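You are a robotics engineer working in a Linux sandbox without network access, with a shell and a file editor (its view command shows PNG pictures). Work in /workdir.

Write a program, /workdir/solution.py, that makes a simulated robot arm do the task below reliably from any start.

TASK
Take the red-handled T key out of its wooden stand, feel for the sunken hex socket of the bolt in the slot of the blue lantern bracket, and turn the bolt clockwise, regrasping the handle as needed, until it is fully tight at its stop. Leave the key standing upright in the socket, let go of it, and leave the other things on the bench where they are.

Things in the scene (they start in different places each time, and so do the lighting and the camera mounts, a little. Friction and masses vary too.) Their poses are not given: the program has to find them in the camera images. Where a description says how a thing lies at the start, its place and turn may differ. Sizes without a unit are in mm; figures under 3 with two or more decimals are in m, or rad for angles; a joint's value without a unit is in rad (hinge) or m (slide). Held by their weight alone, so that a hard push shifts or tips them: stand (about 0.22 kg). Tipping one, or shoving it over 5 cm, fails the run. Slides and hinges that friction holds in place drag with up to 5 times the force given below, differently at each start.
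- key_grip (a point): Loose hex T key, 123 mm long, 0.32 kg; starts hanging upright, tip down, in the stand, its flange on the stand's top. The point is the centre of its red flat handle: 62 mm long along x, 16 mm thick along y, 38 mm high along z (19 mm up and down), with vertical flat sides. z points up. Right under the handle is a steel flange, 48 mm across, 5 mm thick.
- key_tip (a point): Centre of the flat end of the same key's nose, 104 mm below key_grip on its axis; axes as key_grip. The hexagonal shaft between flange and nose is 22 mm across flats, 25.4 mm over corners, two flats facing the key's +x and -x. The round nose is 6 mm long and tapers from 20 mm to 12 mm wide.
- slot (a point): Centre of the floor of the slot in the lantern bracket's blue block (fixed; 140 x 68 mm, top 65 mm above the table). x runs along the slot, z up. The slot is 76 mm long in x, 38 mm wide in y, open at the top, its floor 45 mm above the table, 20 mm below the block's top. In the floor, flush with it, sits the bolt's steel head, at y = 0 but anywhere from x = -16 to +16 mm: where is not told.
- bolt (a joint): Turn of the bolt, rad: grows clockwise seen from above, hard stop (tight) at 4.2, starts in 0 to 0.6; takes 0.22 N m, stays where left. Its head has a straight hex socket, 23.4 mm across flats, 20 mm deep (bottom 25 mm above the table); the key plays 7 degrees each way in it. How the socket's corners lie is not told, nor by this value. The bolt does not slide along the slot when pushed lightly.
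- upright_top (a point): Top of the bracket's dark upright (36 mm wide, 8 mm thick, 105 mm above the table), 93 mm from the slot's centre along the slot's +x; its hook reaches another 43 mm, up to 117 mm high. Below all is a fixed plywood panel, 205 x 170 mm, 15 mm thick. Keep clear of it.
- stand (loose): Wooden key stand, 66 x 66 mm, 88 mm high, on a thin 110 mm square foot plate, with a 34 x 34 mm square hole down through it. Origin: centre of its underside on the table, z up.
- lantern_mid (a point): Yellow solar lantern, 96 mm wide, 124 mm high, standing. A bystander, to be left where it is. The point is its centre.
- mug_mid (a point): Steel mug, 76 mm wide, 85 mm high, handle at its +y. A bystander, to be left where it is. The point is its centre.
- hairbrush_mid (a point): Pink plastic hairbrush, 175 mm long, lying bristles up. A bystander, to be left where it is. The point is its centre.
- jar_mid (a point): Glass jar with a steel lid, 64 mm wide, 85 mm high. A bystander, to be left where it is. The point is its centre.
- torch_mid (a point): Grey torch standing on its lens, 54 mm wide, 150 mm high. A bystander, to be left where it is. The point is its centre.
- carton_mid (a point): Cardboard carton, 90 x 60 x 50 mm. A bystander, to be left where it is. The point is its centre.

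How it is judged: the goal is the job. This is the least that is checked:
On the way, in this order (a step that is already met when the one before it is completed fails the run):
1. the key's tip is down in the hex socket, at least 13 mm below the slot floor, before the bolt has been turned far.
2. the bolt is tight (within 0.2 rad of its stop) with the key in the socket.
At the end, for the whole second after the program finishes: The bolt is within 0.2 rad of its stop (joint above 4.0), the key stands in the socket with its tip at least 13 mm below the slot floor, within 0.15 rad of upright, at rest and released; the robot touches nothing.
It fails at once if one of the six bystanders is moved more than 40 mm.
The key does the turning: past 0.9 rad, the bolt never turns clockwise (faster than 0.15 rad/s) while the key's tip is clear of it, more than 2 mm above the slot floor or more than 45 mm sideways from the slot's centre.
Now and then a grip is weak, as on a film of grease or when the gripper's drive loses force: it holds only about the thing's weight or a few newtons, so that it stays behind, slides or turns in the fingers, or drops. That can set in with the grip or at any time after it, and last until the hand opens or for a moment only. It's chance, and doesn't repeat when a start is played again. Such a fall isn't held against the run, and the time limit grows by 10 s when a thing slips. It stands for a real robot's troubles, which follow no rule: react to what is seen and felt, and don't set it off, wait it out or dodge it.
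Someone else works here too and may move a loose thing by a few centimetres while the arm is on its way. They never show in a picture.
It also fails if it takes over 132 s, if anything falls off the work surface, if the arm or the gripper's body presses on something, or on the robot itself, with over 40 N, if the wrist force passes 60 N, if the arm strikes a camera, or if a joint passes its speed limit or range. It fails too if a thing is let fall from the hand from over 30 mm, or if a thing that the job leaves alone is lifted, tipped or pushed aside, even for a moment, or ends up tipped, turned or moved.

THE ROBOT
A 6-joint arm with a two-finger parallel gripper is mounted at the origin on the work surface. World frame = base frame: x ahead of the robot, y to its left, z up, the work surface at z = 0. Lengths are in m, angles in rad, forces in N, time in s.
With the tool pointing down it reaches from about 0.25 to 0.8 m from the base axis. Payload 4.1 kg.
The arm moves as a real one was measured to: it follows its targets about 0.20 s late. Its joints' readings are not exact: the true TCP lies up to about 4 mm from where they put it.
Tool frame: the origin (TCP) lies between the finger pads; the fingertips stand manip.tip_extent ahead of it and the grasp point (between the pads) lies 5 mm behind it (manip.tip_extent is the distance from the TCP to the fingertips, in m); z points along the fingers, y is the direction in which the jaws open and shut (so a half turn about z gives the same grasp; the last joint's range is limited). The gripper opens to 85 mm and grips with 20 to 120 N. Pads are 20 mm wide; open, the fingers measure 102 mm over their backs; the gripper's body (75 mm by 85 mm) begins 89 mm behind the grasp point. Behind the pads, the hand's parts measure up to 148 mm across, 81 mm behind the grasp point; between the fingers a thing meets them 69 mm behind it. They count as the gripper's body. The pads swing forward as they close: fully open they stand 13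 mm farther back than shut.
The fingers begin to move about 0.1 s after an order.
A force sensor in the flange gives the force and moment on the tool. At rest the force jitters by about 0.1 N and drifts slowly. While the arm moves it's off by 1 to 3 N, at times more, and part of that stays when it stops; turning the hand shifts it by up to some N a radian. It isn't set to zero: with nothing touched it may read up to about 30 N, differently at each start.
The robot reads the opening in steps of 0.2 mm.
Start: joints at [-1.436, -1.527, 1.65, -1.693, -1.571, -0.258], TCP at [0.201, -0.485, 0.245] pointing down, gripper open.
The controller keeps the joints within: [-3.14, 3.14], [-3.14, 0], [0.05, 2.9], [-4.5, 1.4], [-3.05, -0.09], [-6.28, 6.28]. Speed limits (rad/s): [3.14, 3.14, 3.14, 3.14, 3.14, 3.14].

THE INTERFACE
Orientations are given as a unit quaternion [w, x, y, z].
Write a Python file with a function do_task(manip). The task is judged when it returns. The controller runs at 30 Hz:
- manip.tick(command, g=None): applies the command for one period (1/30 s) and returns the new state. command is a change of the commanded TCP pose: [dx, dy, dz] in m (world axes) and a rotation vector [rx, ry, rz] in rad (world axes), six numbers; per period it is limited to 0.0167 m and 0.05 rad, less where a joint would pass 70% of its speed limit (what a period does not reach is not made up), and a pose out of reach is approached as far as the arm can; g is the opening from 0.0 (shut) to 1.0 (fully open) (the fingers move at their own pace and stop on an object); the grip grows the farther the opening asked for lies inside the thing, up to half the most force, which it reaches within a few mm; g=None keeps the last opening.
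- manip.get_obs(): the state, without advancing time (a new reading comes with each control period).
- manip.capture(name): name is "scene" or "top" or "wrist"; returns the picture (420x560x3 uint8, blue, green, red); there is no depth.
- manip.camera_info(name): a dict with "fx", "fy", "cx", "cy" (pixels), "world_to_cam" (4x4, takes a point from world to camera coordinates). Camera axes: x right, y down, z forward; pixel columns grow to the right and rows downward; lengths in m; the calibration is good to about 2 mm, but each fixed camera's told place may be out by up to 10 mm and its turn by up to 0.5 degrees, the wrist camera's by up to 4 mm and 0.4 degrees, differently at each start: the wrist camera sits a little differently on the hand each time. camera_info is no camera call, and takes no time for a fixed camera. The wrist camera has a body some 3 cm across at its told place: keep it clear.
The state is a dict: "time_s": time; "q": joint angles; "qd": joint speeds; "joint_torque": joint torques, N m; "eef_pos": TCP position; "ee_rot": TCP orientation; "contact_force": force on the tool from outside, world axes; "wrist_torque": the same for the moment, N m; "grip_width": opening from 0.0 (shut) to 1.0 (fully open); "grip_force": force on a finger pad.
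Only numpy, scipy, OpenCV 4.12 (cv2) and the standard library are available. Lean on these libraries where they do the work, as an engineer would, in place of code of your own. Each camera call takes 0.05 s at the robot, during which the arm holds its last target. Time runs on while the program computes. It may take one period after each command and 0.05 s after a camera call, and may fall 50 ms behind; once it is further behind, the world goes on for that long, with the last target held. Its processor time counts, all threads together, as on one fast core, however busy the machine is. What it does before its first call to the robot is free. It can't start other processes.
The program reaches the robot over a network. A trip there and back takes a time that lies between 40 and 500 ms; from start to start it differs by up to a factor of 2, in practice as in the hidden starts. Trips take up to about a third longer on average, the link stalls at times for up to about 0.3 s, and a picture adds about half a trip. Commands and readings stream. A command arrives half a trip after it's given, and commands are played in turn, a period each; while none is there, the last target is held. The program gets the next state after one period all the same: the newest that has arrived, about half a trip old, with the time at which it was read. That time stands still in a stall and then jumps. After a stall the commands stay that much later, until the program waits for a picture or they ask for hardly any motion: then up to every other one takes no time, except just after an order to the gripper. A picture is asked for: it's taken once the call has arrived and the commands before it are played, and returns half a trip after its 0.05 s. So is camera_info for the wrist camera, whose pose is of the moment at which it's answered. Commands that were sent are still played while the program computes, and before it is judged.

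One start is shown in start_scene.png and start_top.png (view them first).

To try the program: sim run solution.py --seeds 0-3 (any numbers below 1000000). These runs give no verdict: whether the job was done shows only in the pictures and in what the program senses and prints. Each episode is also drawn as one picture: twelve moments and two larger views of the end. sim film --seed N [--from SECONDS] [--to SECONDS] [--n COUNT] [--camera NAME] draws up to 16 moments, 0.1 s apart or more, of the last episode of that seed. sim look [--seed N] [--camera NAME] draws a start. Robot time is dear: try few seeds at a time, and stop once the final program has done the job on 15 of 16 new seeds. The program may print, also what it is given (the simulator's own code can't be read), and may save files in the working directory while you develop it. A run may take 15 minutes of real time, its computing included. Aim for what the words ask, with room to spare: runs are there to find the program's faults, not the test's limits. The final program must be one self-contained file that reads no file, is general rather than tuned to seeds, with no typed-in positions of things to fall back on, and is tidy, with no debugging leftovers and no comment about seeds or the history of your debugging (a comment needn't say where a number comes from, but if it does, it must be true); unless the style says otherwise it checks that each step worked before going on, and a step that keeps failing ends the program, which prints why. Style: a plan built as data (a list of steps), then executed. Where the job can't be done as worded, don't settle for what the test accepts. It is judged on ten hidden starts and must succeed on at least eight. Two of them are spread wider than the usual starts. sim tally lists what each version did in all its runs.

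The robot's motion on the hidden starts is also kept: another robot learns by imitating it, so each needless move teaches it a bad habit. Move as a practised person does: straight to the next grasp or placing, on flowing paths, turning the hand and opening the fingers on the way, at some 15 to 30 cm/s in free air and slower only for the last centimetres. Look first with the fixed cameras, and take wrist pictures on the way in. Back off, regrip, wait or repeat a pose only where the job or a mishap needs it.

```bash
cd /workdir; ls -la; sim --help; nproc; python3 -c "import cv2,scipy,numpy;print(cv2.__version__,scipy.__version__,numpy.__version__)"
```

View /workdir/start_scene.png

View /workdir/start_top.png

```text
total 616
drwxr-xr-x  3 agent agent   4096 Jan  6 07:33 .
drwxr-xr-x 23 root  root    4096 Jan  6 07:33 ..
drwxr-xr-x  2 agent agent   4096 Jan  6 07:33 pics
-rw-r--r--  1 agent agent 326346 Jan  1  1970 start_scene.png
-rw-r--r--  1 agent agent 287414 Jan  1  1970 start_top.png
usage: sim [-h] {run,look,film,tally} ...

positional arguments:
  {run,look,film,tally}

options:
  -h, --help            show this help message and exit
4
4.12.0 1.16.1 2.3.5
```

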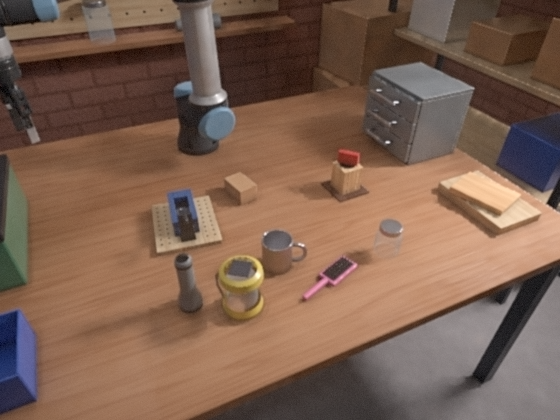

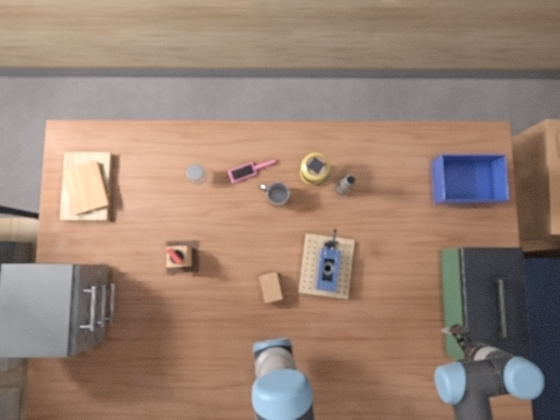

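```bash
cd /workdir; sim run --help; sim look --help; sim film --help; sim tally; ls pics; for s in 1 2 3; do sim look --seed $s --camera top; done; sim look --seed 1 --camera wrist; ls pics
```

```text
usage: sim run [-h] [--seeds SEEDS] [--film] program

positional arguments:
  program

options:
  -h, --help     show this help message and exit
  --seeds SEEDS
  --film
usage: sim look [-h] [--seed SEED] [--camera CAMERA]

options:
  -h, --help       show this help message and exit
  --seed SEED
  --camera CAMERA
usage: sim film [-h] [--seed SEED] [--from START] [--to STOP] [--n N]
                [--camera CAMERA]

options:
  -h, --help       show this help message and exit
  --seed SEED
  --from START
  --to STOP
  --n N
  --camera CAMERA
no runs yet
picture: /workdir/pics/look_1.png
picture: /workdir/pics/look_2.png
picture: /workdir/pics/look_3.png
picture: /workdir/pics/look_4.png
look_1.png
look_2.png
look_3.png
look_4.png
```

```bash
cd /workdir; mkdir -p dev; cat > dev/probe0.py <<'E'
import numpy as np, cv2, pickle, time, os
def do_task(m):
    o=m.get_obs(); print(o, m.tip_extent, [a for a in dir(m) if not a.startswith('_')])
    d={}
    for n in ("top","scene","wrist"):
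        d[n]=(m.capture(n), m.camera_info(n)); print(n, d[n][1], m.get_obs()['time_s'])
    d['obs']=m.get_obs()
    k=len([f for f in os.listdir('/workdir/dev') if f.startswith('s0_')])
    pickle.dump(d,open('/workdir/dev/s0_%d_%d.pkl'%(k,os.getpid()),'wb'))
E
sim run dev/probe0.py --seeds 0; ls dev; python3 -c "
import cv2,numpy as np
ims=[cv2.imread('pics/look_%d.png'%i) for i in (1,2,3,4)]
print([i.shape for i in ims])
cv2.imwrite('dev/a.png',np.vstack([np.hstack(ims[:2]),np.hstack(ims[2:])]))"
```

View /workdir/dev/a.png

```text
seed 0: ran (2.74 s)
  peaks (forces smoothed over 0.04 s; joint_speed as a share of its limit): {'wrist_N': 0.03, 'joint_speed': 0.0}
  printed:
    {'time_s': 0.0, 'q': array([-1.436124, -1.527108,  1.64964 , -1.693188, -1.5708  , -0.258156]), 'qd': array([ 0.00193469, -0.00120613, -0.00470196, -0.00110742, -0.00379339,
            0.0002719 ]), 'joint_torque': array([ 4.43740485e-02, -2.46602073e+01, -2.29558240e+01, -2.57333577e+00,
           -1.27925331e-02,  2.15761073e-02]), 'eef_pos': array([ 0.20093631, -0.48499382,  0.245142  ]), 'ee_rot': array([-5.13636652e-05,  8.31505511e-01, -5.55516499e-01, -4.78335588e-05]), 'contact_force': array([  7.55096856,  14.3483799 , -24.02303674]), 'wrist_torque': array([ 0.46697751, -0.02878632,  0.13033774]), 'grip_force': 0.0, 'grip_width': 1.0000936768149882} 0.014 ['Unreachable', 'camera_info', 'capture', 'get_obs', 'tick', 'tip_extent']
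    top {'fx': 407.3880911178457, 'fy': 407.3880911178457, 'cx': 275.03854954004817, 'cy': 207.69903548372693, 'world_to_cam': array([[ 8.18508246e-03, -9.99966496e-01, -1.07047281e-04,
             6.00073824e-03],
           [-9.92237821e-01, -8.10853654e-03, -1.24090121e-01,
             6.08352458e-01],
           [ 1.24085095e-01,  1.12190423e-03, -9.92270946e-01,
             1.36582144e+00],
           [ 0.00000000e+00,  0.00000000e+00,  0.00000000e+00,
             1.00000000e+00]])} 0.2667
    scene {'fx': 415.4120341756089, 'fy': 415.4120341756089, 'cx': 274.6326756874497, 'cy': 214.2795374120707, 'world_to_cam': array([[ 0.38477163,  0.92297903,  0.00777856, -0.23482787],
           [ 0.59213843, -0.24036859, -0.76915214, -0.27854939],
           [-0.70804158,  0.30055391, -0.63901837,  1.5516054 ],
           [ 0.        ,  0.        ,  0.        ,  1.        ]])} 0.6583
    wrist {'fx': 471.3940180202396, 'fy': 471.3940180202396, 'cx': 284.72365162624703, 'cy': 217.92918583900442, 'world_to_cam': array([[-9.23861848e-01, -3.82726067e-01, -2.07107352e-04,
             3.11787557e-03],
           [-3.71345295e-01,  8.96258574e-01,  2.42535028e-01,
             4.77545180e-01],
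           [-9.26388557e-02,  2.24145767e-01, -9.70142627e-01,
             5.53720029e-01],
           [ 0.00000000e+00,  0.00000000e+00,  0.00000000e+00,
             1.00000000e+00]])} 1.3083
1 run
probe0.py
s0_0_1081.pkl
[(420, 560, 3), (420, 560, 3), (420, 560, 3), (420, 560, 3)]
```

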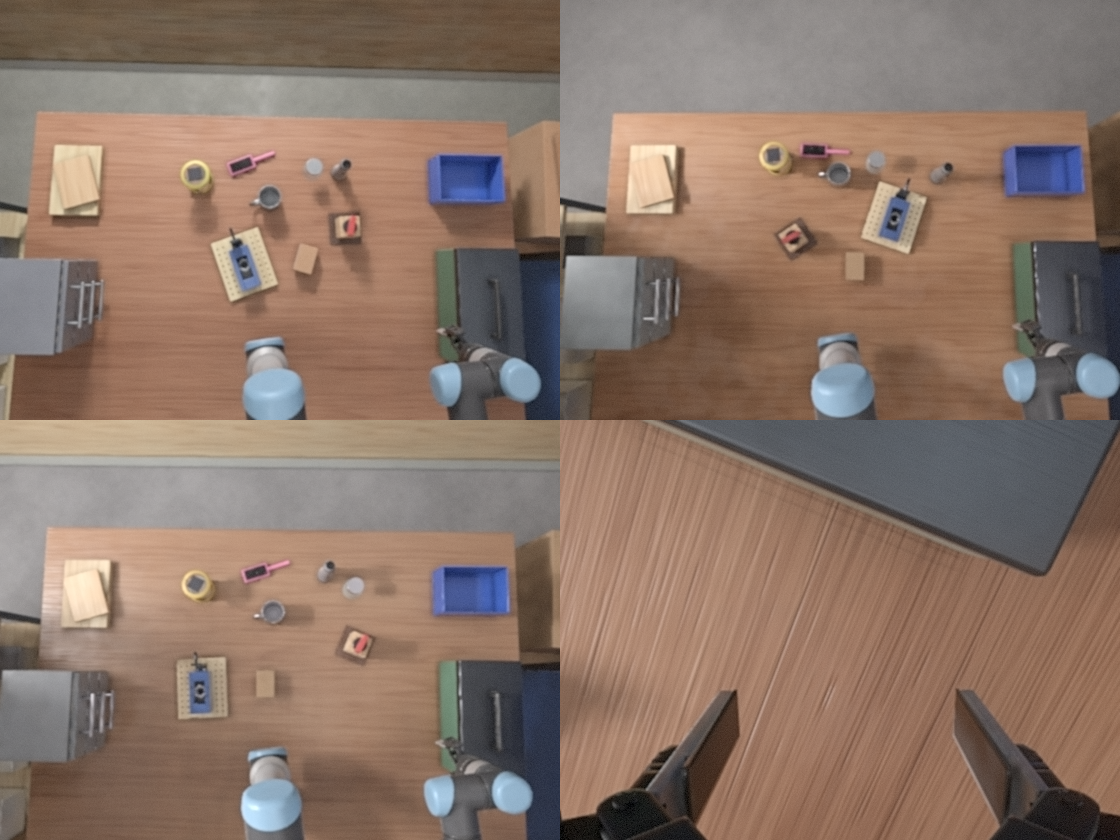

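```bash
cd /workdir; cat > dev/g.py <<'E'
import pickle,glob,numpy as np,cv2
from scipy.spatial.transform import Rotation as R
np.set_printoptions(precision=4,suppress=True)
d=pickle.load(open(glob.glob('dev/s0_0*')[0],'rb'))
o=d['obs'];q=o['ee_rot'];T=np.eye(4);T[:3,:3]=R.from_quat(q,scalar_first=True).as_matrix();T[:3,3]=o['eef_pos']
print(T)
print(np.linalg.inv(T)@np.linalg.inv(d['wrist'][1]['world_to_cam']))
for n in('top','scene'):print(np.linalg.inv(d[n][1]['world_to_cam']))
a=cv2.imread('start_top.png');b=cv2.imread('start_scene.png')
z=lambda im,x,y:cv2.resize(im[y-45:y+45,x-45:x+45],None,fx=6,fy=6,interpolation=cv2.INTER_CUBIC)
cv2.imwrite('dev/a.png',np.vstack([np.hstack([z(a,180,257),z(a,328,265)]),np.hstack([z(b,346,175),z(b,185,220)])]))
E
python3 dev/g.py
```

View /workdir/dev/a.png

```text
[[ 0.3828 -0.9238 -0.      0.2009]
 [-0.9238 -0.3828  0.0001 -0.485 ]
 [-0.0001 -0.     -1.      0.2451]
 [ 0.      0.      0.      1.    ]]
[[-0.     -0.9702 -0.2424  0.0726]
 [ 1.      0.     -0.0002 -0.003 ]
 [ 0.0002 -0.2424  0.9702 -0.1762]
 [ 0.      0.      0.      1.    ]]
[[ 0.0082 -0.9922  0.1241  0.4341]
 [-1.     -0.0081  0.0011  0.0094]
 [-0.0001 -0.1241 -0.9923  1.4308]
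 [ 0.      0.      0.      1.    ]]
[[ 0.3848  0.5921 -0.708   1.3539]
 [ 0.923  -0.2404  0.3006 -0.3166]
 [ 0.0078 -0.7692 -0.639   0.7791]
 [ 0.      0.      0.      1.    ]]
```

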